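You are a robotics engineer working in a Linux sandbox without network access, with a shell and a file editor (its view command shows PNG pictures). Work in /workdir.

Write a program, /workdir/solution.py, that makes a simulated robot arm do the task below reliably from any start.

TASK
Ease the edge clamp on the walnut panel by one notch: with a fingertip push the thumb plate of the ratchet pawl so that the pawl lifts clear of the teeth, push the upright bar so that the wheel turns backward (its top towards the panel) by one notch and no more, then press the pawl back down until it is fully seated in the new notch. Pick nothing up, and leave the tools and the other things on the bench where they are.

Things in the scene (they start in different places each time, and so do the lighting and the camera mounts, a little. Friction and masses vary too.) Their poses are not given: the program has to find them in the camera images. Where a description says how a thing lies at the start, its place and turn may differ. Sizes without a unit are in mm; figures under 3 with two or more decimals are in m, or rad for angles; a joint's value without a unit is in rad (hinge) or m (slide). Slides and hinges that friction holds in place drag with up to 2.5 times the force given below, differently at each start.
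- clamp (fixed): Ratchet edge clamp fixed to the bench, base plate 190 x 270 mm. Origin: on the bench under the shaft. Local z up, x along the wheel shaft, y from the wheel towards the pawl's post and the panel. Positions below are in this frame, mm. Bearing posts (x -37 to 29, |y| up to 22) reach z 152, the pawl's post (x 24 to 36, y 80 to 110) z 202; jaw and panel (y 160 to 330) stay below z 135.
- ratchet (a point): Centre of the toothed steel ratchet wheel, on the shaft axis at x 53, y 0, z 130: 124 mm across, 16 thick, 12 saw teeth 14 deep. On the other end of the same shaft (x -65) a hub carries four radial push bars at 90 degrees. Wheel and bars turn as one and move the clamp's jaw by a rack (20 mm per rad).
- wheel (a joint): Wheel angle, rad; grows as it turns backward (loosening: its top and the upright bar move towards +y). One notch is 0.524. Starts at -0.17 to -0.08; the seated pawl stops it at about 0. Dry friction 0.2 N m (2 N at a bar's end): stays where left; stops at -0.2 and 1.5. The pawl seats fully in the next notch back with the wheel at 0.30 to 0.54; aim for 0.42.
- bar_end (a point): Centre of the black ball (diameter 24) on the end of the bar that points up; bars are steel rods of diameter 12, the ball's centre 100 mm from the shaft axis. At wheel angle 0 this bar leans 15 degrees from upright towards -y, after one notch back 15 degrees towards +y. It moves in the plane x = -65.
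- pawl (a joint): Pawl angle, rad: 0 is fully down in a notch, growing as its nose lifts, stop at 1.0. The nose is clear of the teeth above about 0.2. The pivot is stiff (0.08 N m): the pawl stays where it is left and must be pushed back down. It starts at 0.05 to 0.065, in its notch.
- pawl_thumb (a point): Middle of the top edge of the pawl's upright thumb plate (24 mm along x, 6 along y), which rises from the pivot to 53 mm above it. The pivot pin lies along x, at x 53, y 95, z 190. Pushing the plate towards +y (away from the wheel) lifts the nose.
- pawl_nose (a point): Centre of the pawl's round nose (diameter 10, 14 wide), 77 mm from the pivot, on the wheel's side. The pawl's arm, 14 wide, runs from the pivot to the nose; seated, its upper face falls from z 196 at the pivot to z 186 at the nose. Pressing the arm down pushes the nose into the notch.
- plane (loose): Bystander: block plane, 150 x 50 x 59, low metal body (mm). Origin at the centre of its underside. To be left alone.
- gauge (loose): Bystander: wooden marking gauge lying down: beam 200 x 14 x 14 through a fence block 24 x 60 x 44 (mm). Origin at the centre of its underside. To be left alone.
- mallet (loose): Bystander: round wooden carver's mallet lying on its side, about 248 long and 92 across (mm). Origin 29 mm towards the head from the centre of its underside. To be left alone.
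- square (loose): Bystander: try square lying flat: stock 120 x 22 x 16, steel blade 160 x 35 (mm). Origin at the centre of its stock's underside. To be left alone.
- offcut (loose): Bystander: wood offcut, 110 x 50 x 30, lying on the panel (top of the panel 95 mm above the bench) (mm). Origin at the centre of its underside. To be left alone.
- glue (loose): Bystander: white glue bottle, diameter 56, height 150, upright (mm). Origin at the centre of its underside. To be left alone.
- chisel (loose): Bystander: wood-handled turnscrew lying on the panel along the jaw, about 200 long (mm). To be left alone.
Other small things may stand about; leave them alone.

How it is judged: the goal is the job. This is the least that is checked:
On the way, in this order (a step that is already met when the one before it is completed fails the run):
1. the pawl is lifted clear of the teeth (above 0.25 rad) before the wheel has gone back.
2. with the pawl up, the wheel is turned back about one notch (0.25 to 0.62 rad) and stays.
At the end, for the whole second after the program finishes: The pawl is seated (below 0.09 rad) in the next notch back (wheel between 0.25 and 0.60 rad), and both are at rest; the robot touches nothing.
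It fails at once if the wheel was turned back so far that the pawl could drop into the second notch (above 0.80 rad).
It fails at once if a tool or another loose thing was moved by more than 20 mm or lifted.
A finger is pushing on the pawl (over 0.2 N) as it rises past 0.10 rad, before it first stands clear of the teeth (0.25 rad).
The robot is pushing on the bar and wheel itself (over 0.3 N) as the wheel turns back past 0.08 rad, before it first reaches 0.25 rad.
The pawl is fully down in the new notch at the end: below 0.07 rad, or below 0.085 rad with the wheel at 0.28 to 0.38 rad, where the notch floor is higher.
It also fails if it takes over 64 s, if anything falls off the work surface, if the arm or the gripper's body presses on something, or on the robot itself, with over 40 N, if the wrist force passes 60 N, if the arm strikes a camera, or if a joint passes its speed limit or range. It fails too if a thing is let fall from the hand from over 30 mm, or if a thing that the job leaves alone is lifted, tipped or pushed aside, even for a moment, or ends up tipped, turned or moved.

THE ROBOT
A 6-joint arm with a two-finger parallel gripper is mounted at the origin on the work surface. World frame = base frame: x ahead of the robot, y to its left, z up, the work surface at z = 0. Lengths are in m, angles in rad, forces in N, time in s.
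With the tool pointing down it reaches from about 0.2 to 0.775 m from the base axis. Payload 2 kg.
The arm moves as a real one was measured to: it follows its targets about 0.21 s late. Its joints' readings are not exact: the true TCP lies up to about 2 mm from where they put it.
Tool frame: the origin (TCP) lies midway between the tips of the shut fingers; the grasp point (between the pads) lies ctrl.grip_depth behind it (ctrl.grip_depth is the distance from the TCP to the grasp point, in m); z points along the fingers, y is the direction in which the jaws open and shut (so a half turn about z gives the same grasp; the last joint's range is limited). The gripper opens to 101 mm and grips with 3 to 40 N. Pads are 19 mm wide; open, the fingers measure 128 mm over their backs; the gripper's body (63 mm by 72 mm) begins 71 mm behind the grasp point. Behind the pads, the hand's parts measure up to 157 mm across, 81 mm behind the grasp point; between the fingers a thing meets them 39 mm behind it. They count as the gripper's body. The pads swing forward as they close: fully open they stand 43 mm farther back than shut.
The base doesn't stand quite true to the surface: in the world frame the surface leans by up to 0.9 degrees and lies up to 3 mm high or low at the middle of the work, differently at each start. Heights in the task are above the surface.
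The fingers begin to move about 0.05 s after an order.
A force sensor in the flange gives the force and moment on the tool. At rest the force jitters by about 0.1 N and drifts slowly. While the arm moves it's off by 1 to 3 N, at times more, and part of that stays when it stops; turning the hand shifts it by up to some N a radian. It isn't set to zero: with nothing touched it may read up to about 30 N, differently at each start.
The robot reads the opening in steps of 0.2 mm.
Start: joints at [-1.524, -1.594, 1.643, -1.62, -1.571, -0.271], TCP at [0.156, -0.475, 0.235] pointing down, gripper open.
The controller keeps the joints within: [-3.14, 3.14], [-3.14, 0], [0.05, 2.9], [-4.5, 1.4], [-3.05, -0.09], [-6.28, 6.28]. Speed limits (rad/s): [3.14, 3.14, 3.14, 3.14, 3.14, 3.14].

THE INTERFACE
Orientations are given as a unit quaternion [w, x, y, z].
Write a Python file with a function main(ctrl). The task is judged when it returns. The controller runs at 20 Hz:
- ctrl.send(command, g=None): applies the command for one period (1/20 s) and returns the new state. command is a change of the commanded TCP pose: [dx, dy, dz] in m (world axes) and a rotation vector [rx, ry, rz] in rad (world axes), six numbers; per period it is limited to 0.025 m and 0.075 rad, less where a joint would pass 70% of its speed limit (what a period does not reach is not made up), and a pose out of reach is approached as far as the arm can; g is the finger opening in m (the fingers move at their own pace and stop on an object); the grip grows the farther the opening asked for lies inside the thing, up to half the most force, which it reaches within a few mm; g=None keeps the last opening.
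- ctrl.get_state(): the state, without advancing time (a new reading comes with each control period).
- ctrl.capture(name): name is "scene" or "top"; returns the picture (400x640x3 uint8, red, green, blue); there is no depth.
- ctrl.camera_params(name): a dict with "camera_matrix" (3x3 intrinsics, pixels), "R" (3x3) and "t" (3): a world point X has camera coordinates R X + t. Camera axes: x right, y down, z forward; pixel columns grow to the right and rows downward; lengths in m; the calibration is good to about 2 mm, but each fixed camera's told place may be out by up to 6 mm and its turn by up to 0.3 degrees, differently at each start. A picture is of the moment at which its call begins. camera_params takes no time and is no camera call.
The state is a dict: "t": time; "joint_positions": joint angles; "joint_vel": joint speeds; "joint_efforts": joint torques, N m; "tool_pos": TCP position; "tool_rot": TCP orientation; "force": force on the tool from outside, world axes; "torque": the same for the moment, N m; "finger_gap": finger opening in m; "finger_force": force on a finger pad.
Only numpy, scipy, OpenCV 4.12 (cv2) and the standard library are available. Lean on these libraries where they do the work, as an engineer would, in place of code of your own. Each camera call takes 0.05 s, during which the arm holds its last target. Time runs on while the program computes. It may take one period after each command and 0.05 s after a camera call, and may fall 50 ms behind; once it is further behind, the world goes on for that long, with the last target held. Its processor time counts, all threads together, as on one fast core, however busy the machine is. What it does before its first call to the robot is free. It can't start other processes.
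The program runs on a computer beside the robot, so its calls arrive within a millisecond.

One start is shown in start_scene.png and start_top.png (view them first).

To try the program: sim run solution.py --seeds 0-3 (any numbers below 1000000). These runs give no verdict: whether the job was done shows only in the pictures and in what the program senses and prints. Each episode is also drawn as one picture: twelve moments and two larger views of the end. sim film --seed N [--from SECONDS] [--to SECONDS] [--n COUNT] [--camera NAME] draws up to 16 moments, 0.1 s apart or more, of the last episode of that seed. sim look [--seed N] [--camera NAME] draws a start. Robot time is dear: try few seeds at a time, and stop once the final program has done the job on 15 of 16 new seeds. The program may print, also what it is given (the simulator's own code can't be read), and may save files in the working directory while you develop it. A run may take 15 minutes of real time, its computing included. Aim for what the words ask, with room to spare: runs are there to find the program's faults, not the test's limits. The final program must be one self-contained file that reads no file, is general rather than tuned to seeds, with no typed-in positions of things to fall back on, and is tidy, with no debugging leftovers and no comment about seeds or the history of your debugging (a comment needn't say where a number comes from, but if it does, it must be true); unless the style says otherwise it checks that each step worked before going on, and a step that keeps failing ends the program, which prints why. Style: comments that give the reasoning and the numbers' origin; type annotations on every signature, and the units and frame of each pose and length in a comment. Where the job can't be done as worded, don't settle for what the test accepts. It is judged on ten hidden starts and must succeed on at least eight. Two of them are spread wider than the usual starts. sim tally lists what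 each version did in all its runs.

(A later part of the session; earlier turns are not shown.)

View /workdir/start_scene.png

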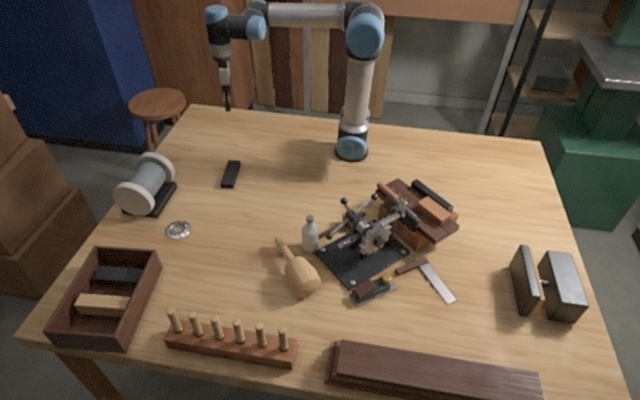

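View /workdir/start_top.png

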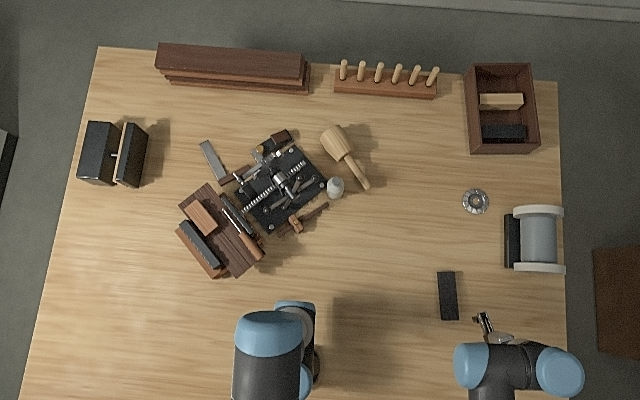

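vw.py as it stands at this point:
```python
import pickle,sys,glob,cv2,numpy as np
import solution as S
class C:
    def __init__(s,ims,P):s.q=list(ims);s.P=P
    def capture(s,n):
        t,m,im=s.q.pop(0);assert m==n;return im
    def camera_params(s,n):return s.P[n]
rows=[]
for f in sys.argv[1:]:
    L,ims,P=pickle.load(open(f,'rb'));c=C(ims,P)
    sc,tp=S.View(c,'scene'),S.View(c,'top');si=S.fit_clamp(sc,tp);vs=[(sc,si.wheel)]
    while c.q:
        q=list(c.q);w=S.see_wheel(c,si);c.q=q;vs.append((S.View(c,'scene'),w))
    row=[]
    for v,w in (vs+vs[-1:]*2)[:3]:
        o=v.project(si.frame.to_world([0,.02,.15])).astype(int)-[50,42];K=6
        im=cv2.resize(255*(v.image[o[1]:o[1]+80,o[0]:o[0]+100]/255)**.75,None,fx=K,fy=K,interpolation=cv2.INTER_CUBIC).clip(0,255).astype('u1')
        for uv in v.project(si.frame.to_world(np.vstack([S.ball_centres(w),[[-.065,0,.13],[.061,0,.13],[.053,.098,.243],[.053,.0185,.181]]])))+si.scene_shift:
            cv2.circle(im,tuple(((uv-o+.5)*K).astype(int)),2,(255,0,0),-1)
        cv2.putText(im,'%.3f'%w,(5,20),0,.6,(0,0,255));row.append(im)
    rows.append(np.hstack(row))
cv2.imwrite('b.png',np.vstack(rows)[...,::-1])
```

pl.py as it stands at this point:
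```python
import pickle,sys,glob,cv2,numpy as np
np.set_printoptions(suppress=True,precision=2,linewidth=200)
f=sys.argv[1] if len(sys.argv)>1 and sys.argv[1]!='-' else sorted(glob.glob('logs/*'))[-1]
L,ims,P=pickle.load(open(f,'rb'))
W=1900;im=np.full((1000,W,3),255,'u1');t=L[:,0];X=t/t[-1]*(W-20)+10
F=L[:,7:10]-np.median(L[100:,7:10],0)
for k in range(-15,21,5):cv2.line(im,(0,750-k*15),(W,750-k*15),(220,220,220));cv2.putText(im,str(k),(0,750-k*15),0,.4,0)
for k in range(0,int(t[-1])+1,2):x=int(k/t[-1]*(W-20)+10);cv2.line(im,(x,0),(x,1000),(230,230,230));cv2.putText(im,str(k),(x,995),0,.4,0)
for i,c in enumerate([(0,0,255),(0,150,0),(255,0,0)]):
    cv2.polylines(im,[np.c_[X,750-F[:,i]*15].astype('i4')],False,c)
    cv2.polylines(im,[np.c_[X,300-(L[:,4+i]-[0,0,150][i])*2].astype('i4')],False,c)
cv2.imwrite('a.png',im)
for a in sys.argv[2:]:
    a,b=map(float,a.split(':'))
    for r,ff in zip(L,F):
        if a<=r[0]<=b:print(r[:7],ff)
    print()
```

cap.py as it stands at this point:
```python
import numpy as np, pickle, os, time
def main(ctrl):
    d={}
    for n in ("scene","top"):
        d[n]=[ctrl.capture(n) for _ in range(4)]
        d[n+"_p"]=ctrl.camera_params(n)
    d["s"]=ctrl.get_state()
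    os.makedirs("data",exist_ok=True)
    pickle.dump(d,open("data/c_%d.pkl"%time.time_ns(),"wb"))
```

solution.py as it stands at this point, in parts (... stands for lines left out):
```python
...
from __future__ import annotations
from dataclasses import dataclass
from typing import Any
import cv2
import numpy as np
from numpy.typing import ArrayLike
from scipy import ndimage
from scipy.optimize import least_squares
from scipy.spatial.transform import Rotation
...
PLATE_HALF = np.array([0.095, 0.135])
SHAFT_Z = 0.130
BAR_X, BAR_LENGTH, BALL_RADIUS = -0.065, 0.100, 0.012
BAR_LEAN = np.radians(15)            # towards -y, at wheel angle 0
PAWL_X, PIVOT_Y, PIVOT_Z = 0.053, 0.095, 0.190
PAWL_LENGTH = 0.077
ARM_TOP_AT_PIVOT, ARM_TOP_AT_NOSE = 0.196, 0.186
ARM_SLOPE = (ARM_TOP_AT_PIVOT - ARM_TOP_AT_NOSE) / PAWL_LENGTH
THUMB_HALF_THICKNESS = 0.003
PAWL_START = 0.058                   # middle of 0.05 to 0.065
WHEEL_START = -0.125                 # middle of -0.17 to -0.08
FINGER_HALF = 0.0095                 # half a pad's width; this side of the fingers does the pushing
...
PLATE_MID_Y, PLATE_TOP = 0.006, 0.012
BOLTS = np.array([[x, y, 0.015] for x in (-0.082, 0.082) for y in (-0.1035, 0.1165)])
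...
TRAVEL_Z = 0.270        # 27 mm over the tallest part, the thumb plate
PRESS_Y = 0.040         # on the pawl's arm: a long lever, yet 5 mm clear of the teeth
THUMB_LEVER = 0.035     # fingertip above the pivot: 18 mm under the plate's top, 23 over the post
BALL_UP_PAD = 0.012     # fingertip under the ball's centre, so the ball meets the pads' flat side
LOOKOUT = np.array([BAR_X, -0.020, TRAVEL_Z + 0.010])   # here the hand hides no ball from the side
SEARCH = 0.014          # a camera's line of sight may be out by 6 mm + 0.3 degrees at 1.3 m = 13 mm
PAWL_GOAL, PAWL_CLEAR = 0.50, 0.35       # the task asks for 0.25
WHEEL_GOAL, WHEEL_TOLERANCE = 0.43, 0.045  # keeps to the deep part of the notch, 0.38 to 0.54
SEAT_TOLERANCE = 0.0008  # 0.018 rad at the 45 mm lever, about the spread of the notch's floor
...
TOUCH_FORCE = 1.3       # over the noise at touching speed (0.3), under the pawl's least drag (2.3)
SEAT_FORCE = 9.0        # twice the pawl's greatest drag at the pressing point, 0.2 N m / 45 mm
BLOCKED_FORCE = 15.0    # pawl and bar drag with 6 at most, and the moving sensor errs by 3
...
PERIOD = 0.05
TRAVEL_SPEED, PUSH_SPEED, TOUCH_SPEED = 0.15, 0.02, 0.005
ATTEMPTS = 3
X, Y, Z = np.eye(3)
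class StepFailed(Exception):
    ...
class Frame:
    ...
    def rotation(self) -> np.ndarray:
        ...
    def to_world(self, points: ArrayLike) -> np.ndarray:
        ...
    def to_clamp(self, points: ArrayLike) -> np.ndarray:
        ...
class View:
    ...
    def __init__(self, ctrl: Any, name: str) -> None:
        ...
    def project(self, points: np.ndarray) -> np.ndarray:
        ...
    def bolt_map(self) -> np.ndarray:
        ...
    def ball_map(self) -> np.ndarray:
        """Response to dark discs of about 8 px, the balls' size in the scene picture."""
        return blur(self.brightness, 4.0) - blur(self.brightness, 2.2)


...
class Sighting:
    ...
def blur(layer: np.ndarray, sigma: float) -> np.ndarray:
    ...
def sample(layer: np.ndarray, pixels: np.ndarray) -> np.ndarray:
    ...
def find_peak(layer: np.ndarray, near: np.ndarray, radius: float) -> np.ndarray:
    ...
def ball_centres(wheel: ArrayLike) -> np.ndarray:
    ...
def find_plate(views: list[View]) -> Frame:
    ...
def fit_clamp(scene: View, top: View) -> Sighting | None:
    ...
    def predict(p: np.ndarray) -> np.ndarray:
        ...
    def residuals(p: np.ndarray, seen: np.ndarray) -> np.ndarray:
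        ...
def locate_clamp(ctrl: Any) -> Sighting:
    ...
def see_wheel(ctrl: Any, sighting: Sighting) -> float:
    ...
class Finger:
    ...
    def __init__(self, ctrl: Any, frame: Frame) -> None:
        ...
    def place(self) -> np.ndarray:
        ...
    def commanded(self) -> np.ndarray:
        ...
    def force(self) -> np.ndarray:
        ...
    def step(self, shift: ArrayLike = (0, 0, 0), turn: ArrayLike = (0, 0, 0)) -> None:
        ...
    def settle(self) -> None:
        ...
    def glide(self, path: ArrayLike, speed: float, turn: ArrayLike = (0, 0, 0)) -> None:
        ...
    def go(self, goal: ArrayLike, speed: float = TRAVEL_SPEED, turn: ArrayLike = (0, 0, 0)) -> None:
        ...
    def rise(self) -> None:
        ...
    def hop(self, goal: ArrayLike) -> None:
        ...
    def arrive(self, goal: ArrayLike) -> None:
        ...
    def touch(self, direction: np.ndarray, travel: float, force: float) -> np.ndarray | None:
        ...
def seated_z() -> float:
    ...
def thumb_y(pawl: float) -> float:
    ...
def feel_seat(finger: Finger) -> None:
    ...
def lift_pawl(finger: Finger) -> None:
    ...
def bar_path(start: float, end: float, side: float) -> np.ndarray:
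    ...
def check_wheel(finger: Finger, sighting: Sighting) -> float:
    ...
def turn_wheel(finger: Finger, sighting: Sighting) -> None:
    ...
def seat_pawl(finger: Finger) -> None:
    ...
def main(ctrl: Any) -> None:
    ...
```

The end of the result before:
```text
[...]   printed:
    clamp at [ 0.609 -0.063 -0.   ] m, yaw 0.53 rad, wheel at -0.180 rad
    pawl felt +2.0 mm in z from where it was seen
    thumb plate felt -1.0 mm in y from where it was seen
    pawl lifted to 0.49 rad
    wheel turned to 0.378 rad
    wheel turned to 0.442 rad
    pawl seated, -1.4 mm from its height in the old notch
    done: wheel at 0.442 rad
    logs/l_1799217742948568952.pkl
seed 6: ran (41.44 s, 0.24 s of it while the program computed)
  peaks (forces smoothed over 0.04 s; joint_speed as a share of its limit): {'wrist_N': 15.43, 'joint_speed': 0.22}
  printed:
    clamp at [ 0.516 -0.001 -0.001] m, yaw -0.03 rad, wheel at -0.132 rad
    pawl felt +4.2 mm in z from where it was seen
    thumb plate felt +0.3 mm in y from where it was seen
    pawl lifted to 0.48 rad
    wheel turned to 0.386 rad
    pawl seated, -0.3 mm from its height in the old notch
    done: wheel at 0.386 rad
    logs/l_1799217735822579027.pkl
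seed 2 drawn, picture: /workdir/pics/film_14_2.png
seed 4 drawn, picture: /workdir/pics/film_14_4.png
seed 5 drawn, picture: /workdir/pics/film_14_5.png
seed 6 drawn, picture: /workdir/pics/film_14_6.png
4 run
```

```bash
cd /workdir; cat > an.py <<'E'
import pickle,sys,numpy as np
for f in sys.argv[1:]:
    L,ims,P=pickle.load(open(f,'rb'))
    m=(abs(L[:,4]+65)<2)&(L[:,6]<224)
    i=np.where(m)[0];i=i[:np.argmax(np.r_[np.diff(i),9]>1)+1]
    F=L[i,7:10]-L[i[4:14],7:10].mean(0);k=np.argmax((F[:,1]<-1.2)&(np.r_[F[1:,1],0]<-1.2))
    y=(L[i[k],5]+L[i[k-1],5])/2
    print(f,'touch w0 %.3f'%(np.arcsin((y+21.5)/100)+.2618),'end %.3f'%(np.arcsin((L[i,5].max()+21.5)/100)+.2618),'F',F[k+3].round(1),F[k+20].round(1),F[k+45].round(1))
E
python3 an.py logs/*; python3 vw.py logs/*; python3 pl.py logs/l_1799217742948568952.pkl
```

View /workdir/b.png

View /workdir/a.png

```text
logs/l_1799217720516171014.pkl touch w0 -0.092 end 0.427 F [-0.1 -2.  -0.8] [-0.2 -2.9  1.7] [-0.4 -2.   1.6]
logs/l_1799217735822579027.pkl touch w0 -0.111 end 0.427 F [ 0.7 -1.7 -1.1] [ 0.7 -2.9  1.5] [ 0.9 -2.2  2.4]
logs/l_1799217741093053179.pkl touch w0 -0.072 end 0.427 F [ 0.1 -2.3 -1. ] [ 0.2 -2.7 -0.2] [-0.7 -2.6  1.3]
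logs/l_1799217742948568952.pkl touch w0 -0.135 end 0.426 F [ 1.2 -1.9 -0.5] [ 0.8 -2.7  1.1] [ 0.2 -2.3  1.7]
```

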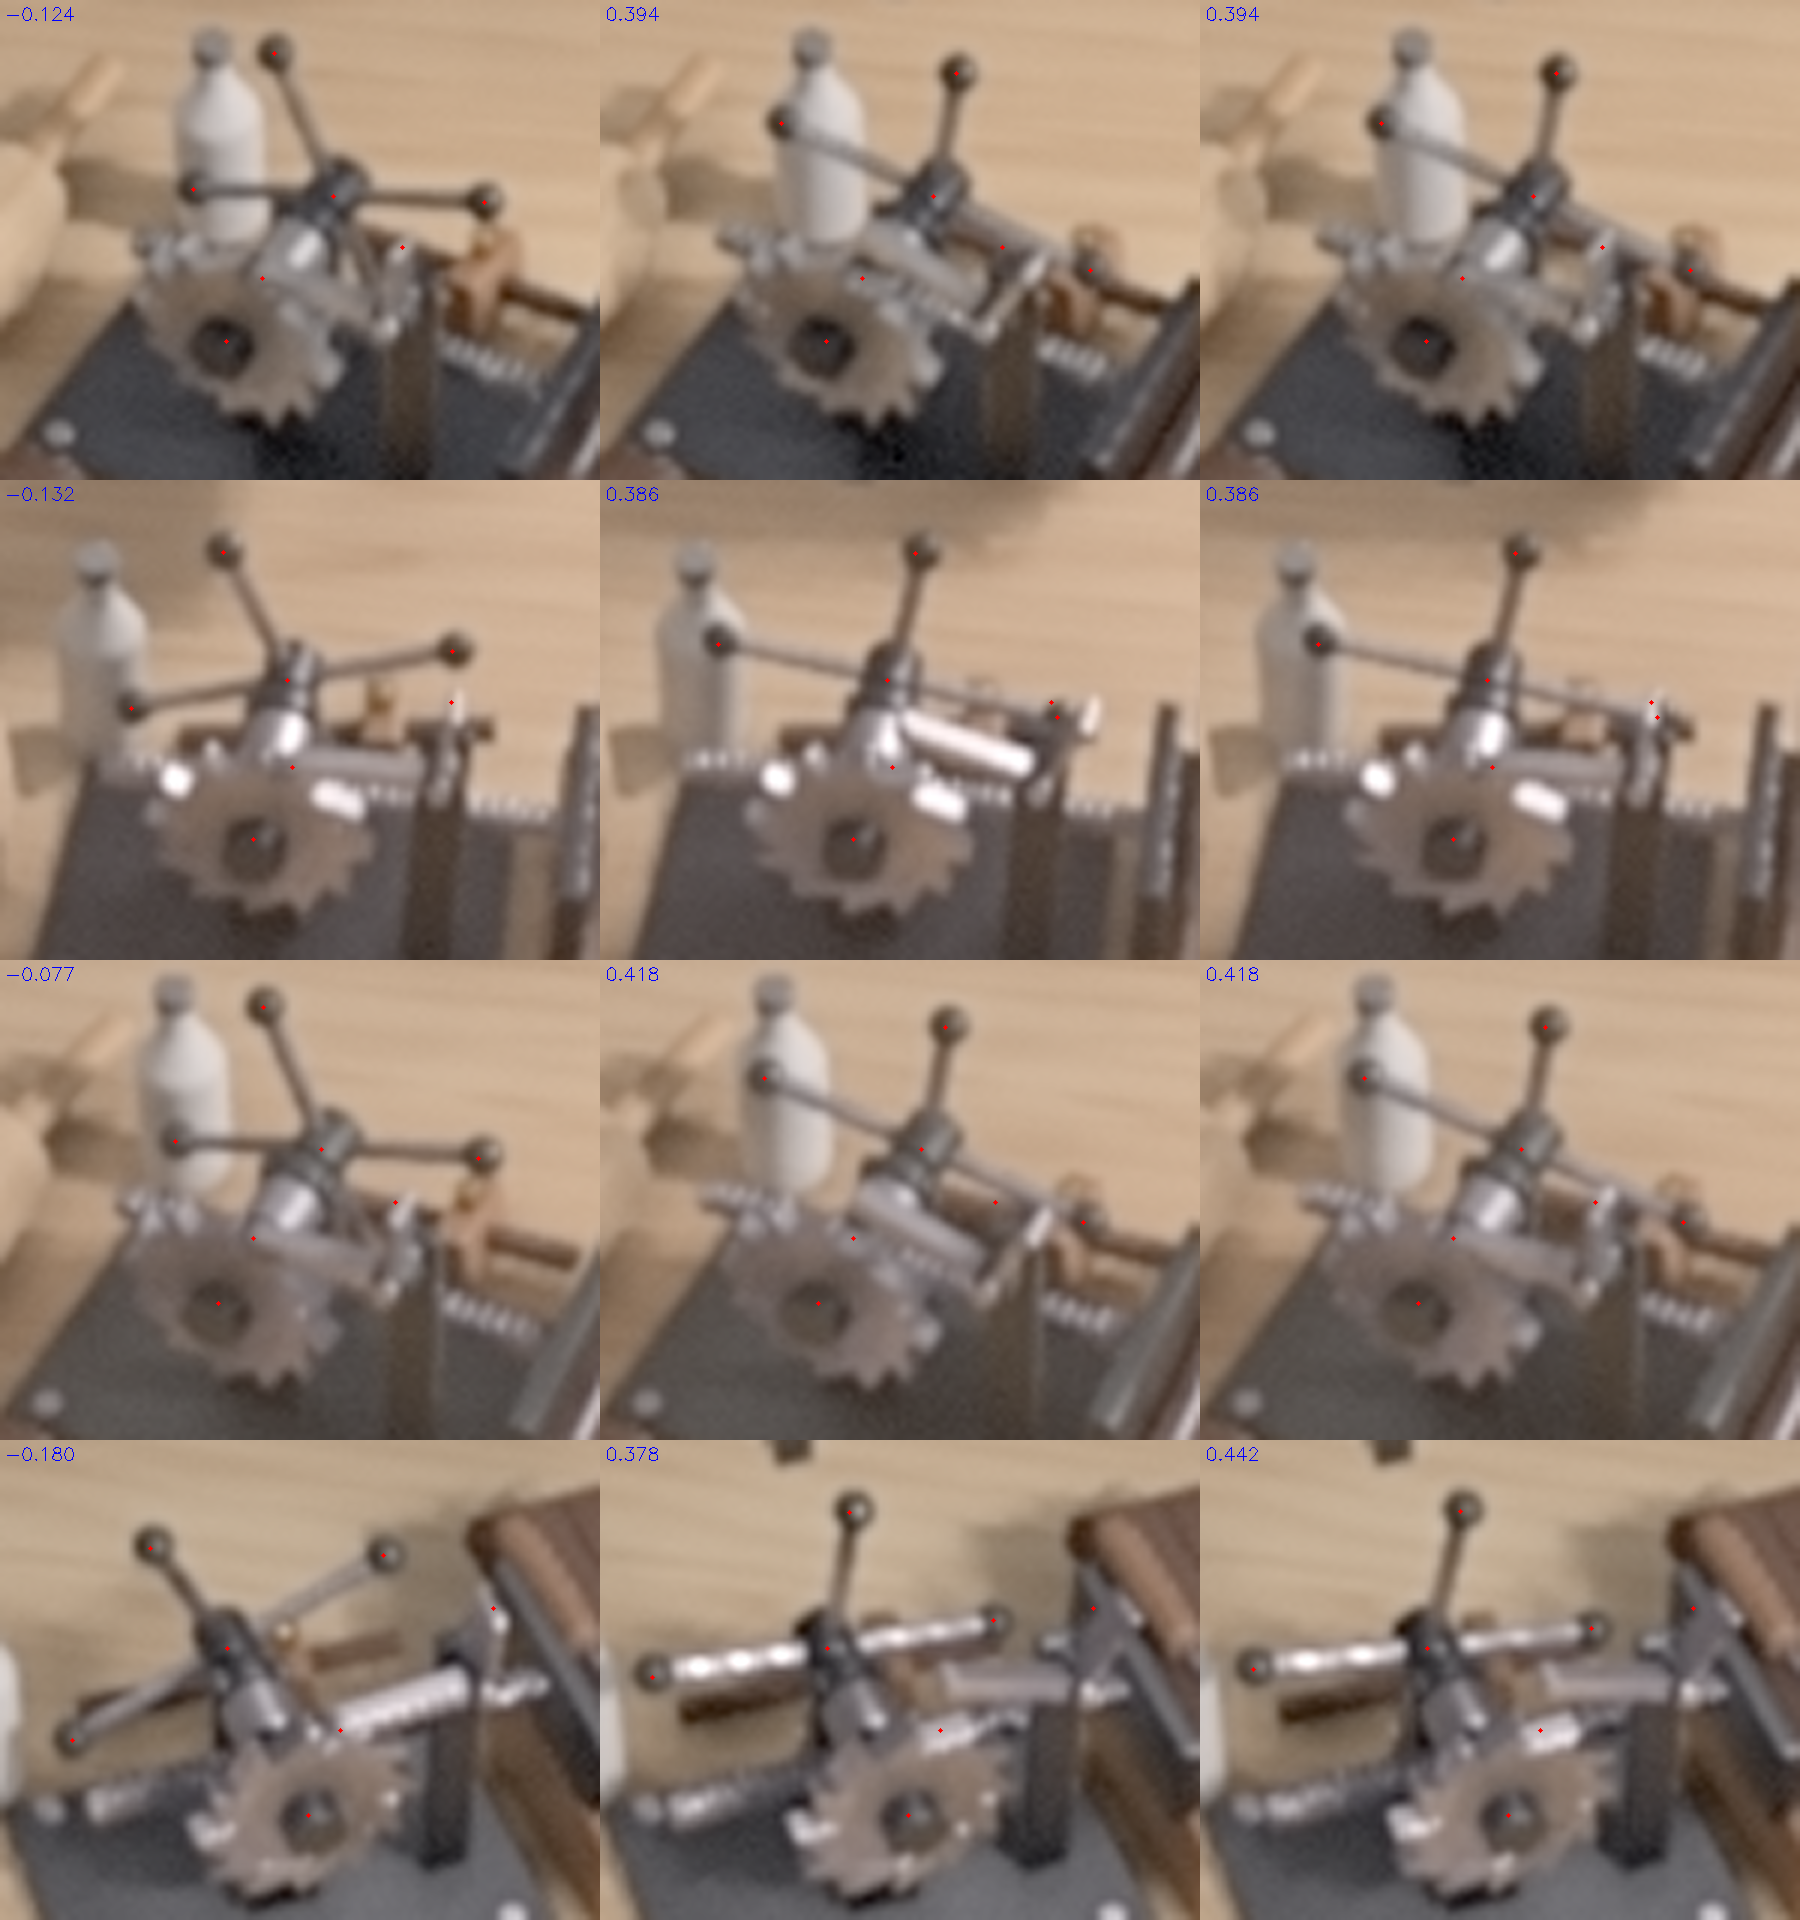

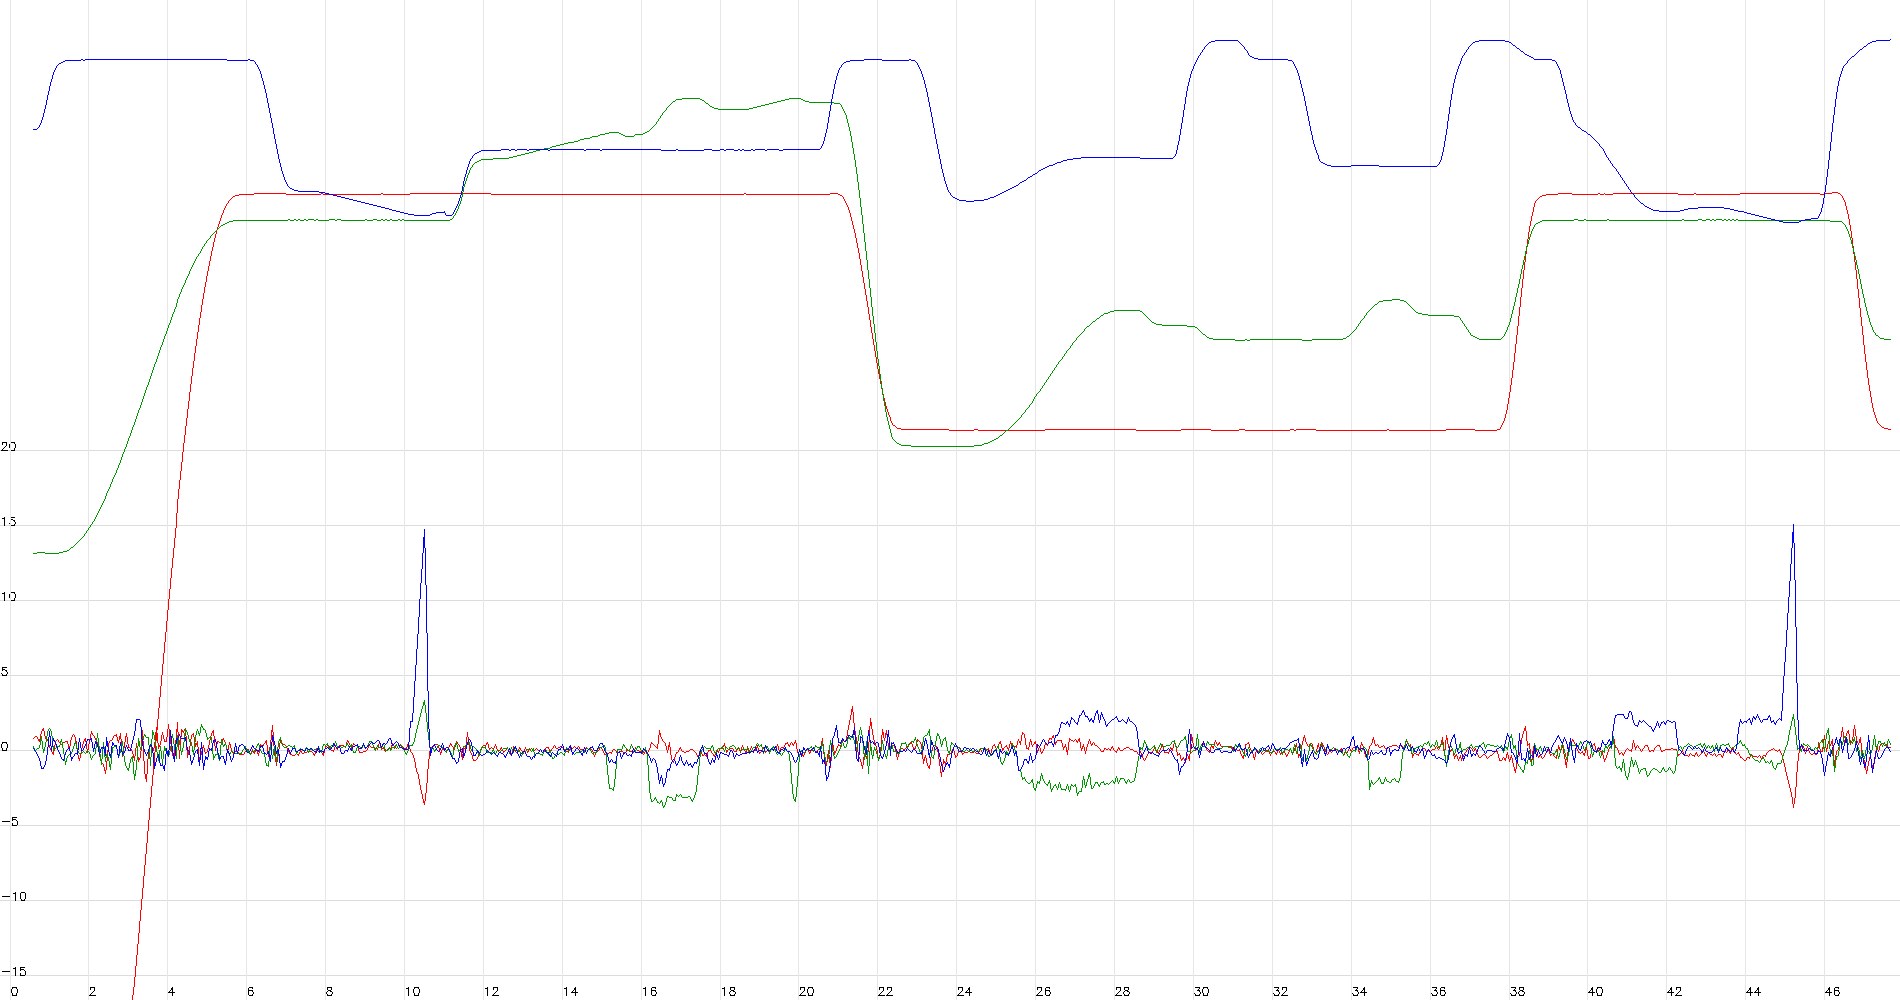

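```bash
cd /workdir; sed -i 's/range(4)/range(3)/' cap.py; sim run cap.py --seeds 100-129 | tail -1; python3 - <<'E'
s=open('solution.py').read()
def rep(a,b):
    global s
    assert s.count(a)==1,a
    s=s.replace(a,b)
rep('''        return blur(self.brightness, 4.0) - blur(self.brightness, 2.2)
''','''        # The opening removes the balls' highlights, which would push the peak to one side.
        disc = cv2.getStructuringElement(cv2.MORPH_ELLIPSE, (5, 5))
        matt = cv2.morphologyEx(self.brightness, cv2.MORPH_OPEN, disc)
        return blur(matt, 4.0) - blur(matt, 2.2)
''')
open('solution.py','w').write(s)
E
python3 vw.py logs/*; cat > vt.py <<'E'
import pickle,glob,cv2,numpy as np,solution as S
np.set_printoptions(suppress=True,precision=3,linewidth=200)
class C:
    def __init__(s,d):s.d=d;s.i=0
    def capture(s,n):s.i+=1;return s.d[n][s.i%3]
    def camera_params(s,n):return s.d[n+'_p']
T=[];W=[]
for f in sorted(glob.glob('data/*')):
    c=C(pickle.load(open(f,'rb')));sc,tp=S.View(c,'scene'),S.View(c,'top');si=S.fit_clamp(sc,tp)
    if si is None:print(f,'NONE');continue
    F=si.frame;w2=S.see_wheel(c,si);W.append((si.wheel,w2))
    print(F.origin,'%.0f'%np.degrees(F.yaw),'%.3f %.3f'%(si.wheel,w2),si.scene_shift,'r %.3f'%np.linalg.norm(F.to_world([.053,.105,0])))
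    o=sc.project(F.to_world([0,0,.1])).astype(int)-[55,52];K=2
    im=cv2.resize(sc.image[o[1]:o[1]+110,o[0]:o[0]+115],None,fx=K,fy=K,interpolation=cv2.INTER_CUBIC).clip(0,255).astype('u1')
    for uv in sc.project(F.to_world(np.vstack([S.ball_centres(si.wheel),S.BOLTS[2:],[[.061,0,.13],[.053,.098,.243]]])))+si.scene_shift:cv2.circle(im,tuple(((uv-o+.5)*K).astype(int)),1,(255,0,0),-1)
    T.append(im)
print(np.mean(W,0),np.std(W,0))
T+=[T[0]*0]*(-len(T)%8)
cv2.imwrite('a.png',np.vstack([np.hstack(T[i:i+8]) for i in range(0,len(T),8)])[...,::-1])
E
python3 vt.py
```

View /workdir/a.png

View /workdir/b.png

```text
30 run
[ 0.545 -0.147  0.002] -5 -0.171 -0.170 [ 0.182 -1.879] r 0.608
[ 0.557  0.05  -0.002] -3 -0.118 -0.118 [-1.349  1.177] r 0.634
[ 0.634 -0.224 -0.001] 13 -0.107 -0.110 [0.45  0.787] r 0.672
[ 0.549 -0.051 -0.001] -19 -0.124 -0.126 [ 0.669 -0.084] r 0.634
[ 0.589 -0.055 -0.001] -17 -0.076 -0.090 [-0.154 -0.384] r 0.671
[0.523 0.121 0.   ] -1 -0.190 -0.186 [ 0.659 -0.909] r 0.620
[ 0.609 -0.063 -0.   ] 30 -0.179 -0.166 [-0.622 -0.242] r 0.605
[ 0.516 -0.001 -0.001] -2 -0.132 -0.146 [-0.237  0.663] r 0.581
[ 0.581 -0.177 -0.001] -5 -0.074 -0.090 [-0.181  0.661] r 0.648
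[ 0.605 -0.172 -0.002] 26 -0.155 -0.170 [-2.419  0.058] r 0.609
[ 0.483 -0.115 -0.   ] -12 -0.097 -0.110 [-0.672 -0.433] r 0.557
[ 0.505  0.062 -0.001] -3 -0.128 -0.134 [1.434 0.312] r 0.586
[ 0.562 -0.092 -0.003] -3 -0.088 -0.102 [-0.547  1.189] r 0.620
[ 0.535 -0.065 -0.   ] -4 -0.173 -0.170 [ 0.122 -0.202] r 0.596
[0.497 0.001 0.002] 4 -0.124 -0.118 [-1.422 -2.582] r 0.553
[ 0.554 -0.127 -0.002] -14 -0.163 -0.170 [0.667 1.289] r 0.633
[0.517 0.017 0.001] -23 -0.147 -0.142 [ 0.675 -1.091] r 0.614
[ 0.524 -0.111 -0.003] 14 -0.176 -0.166 [0.378 2.517] r 0.551
[ 0.485 -0.04  -0.001] 1 -0.117 -0.106 [2.663 0.64 ] r 0.540
[ 0.518 -0.152 -0.   ] 19 -0.096 -0.086 [1.17  0.109] r 0.536
[ 0.543  0.111 -0.002] 14 -0.128 -0.138 [-1.419  0.623] r 0.613
[ 0.521 -0.073 -0.   ] 14 -0.112 -0.106 [-0.142 -1.201] r 0.549
[ 0.575 -0.151  0.   ] 2 -0.091 -0.082 [1.829 0.151] r 0.626
[ 0.553 -0.063 -0.001] 19 -0.146 -0.158 [-1.443  0.937] r 0.572
[ 0.512 -0.015 -0.   ] 1 -0.111 -0.118 [-0.584  0.335] r 0.571
[ 0.537 -0.175 -0.001] -3 -0.115 -0.118 [-0.851 -0.345] r 0.600
[ 0.614  0.047 -0.001] 17 -0.121 -0.130 [-0.862 -0.07 ] r 0.655
[ 0.508 -0.027  0.   ] 3 -0.173 -0.174 [-1.614 -0.866] r 0.561
[ 0.52  -0.198 -0.003] -11 -0.094 -0.090 [0.567 0.664] r 0.601
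[ 0.523 -0.154 -0.002] -1 -0.127 -0.134 [1.567 1.017] r 0.580
[ 0.506 -0.128 -0.003] -30 -0.156 -0.158 [0.381 1.636] r 0.607
[ 0.452 -0.253 -0.001] -26 -0.153 -0.158 [-0.315 -1.054] r 0.575
[ 0.585 -0.06  -0.001] -13 -0.107 -0.122 [-0.749  0.695] r 0.661
[ 0.535  0.049 -0.   ] 31 -0.094 -0.102 [ 1.505 -0.666] r 0.553
[ 0.529  0.065 -0.001] 32 -0.140 -0.154 [1.817 0.499] r 0.550
[ 0.534 -0.008  0.002] 26 -0.122 -0.126 [-0.279 -1.177] r 0.547
[ 0.536 -0.023 -0.002] 8 -0.175 -0.190 [0.959 0.552] r 0.581
[ 0.467 -0.021 -0.001] 17 -0.173 -0.170 [-1.098  0.407] r 0.497
[-0.131 -0.134] [0.031 0.03 ]
```

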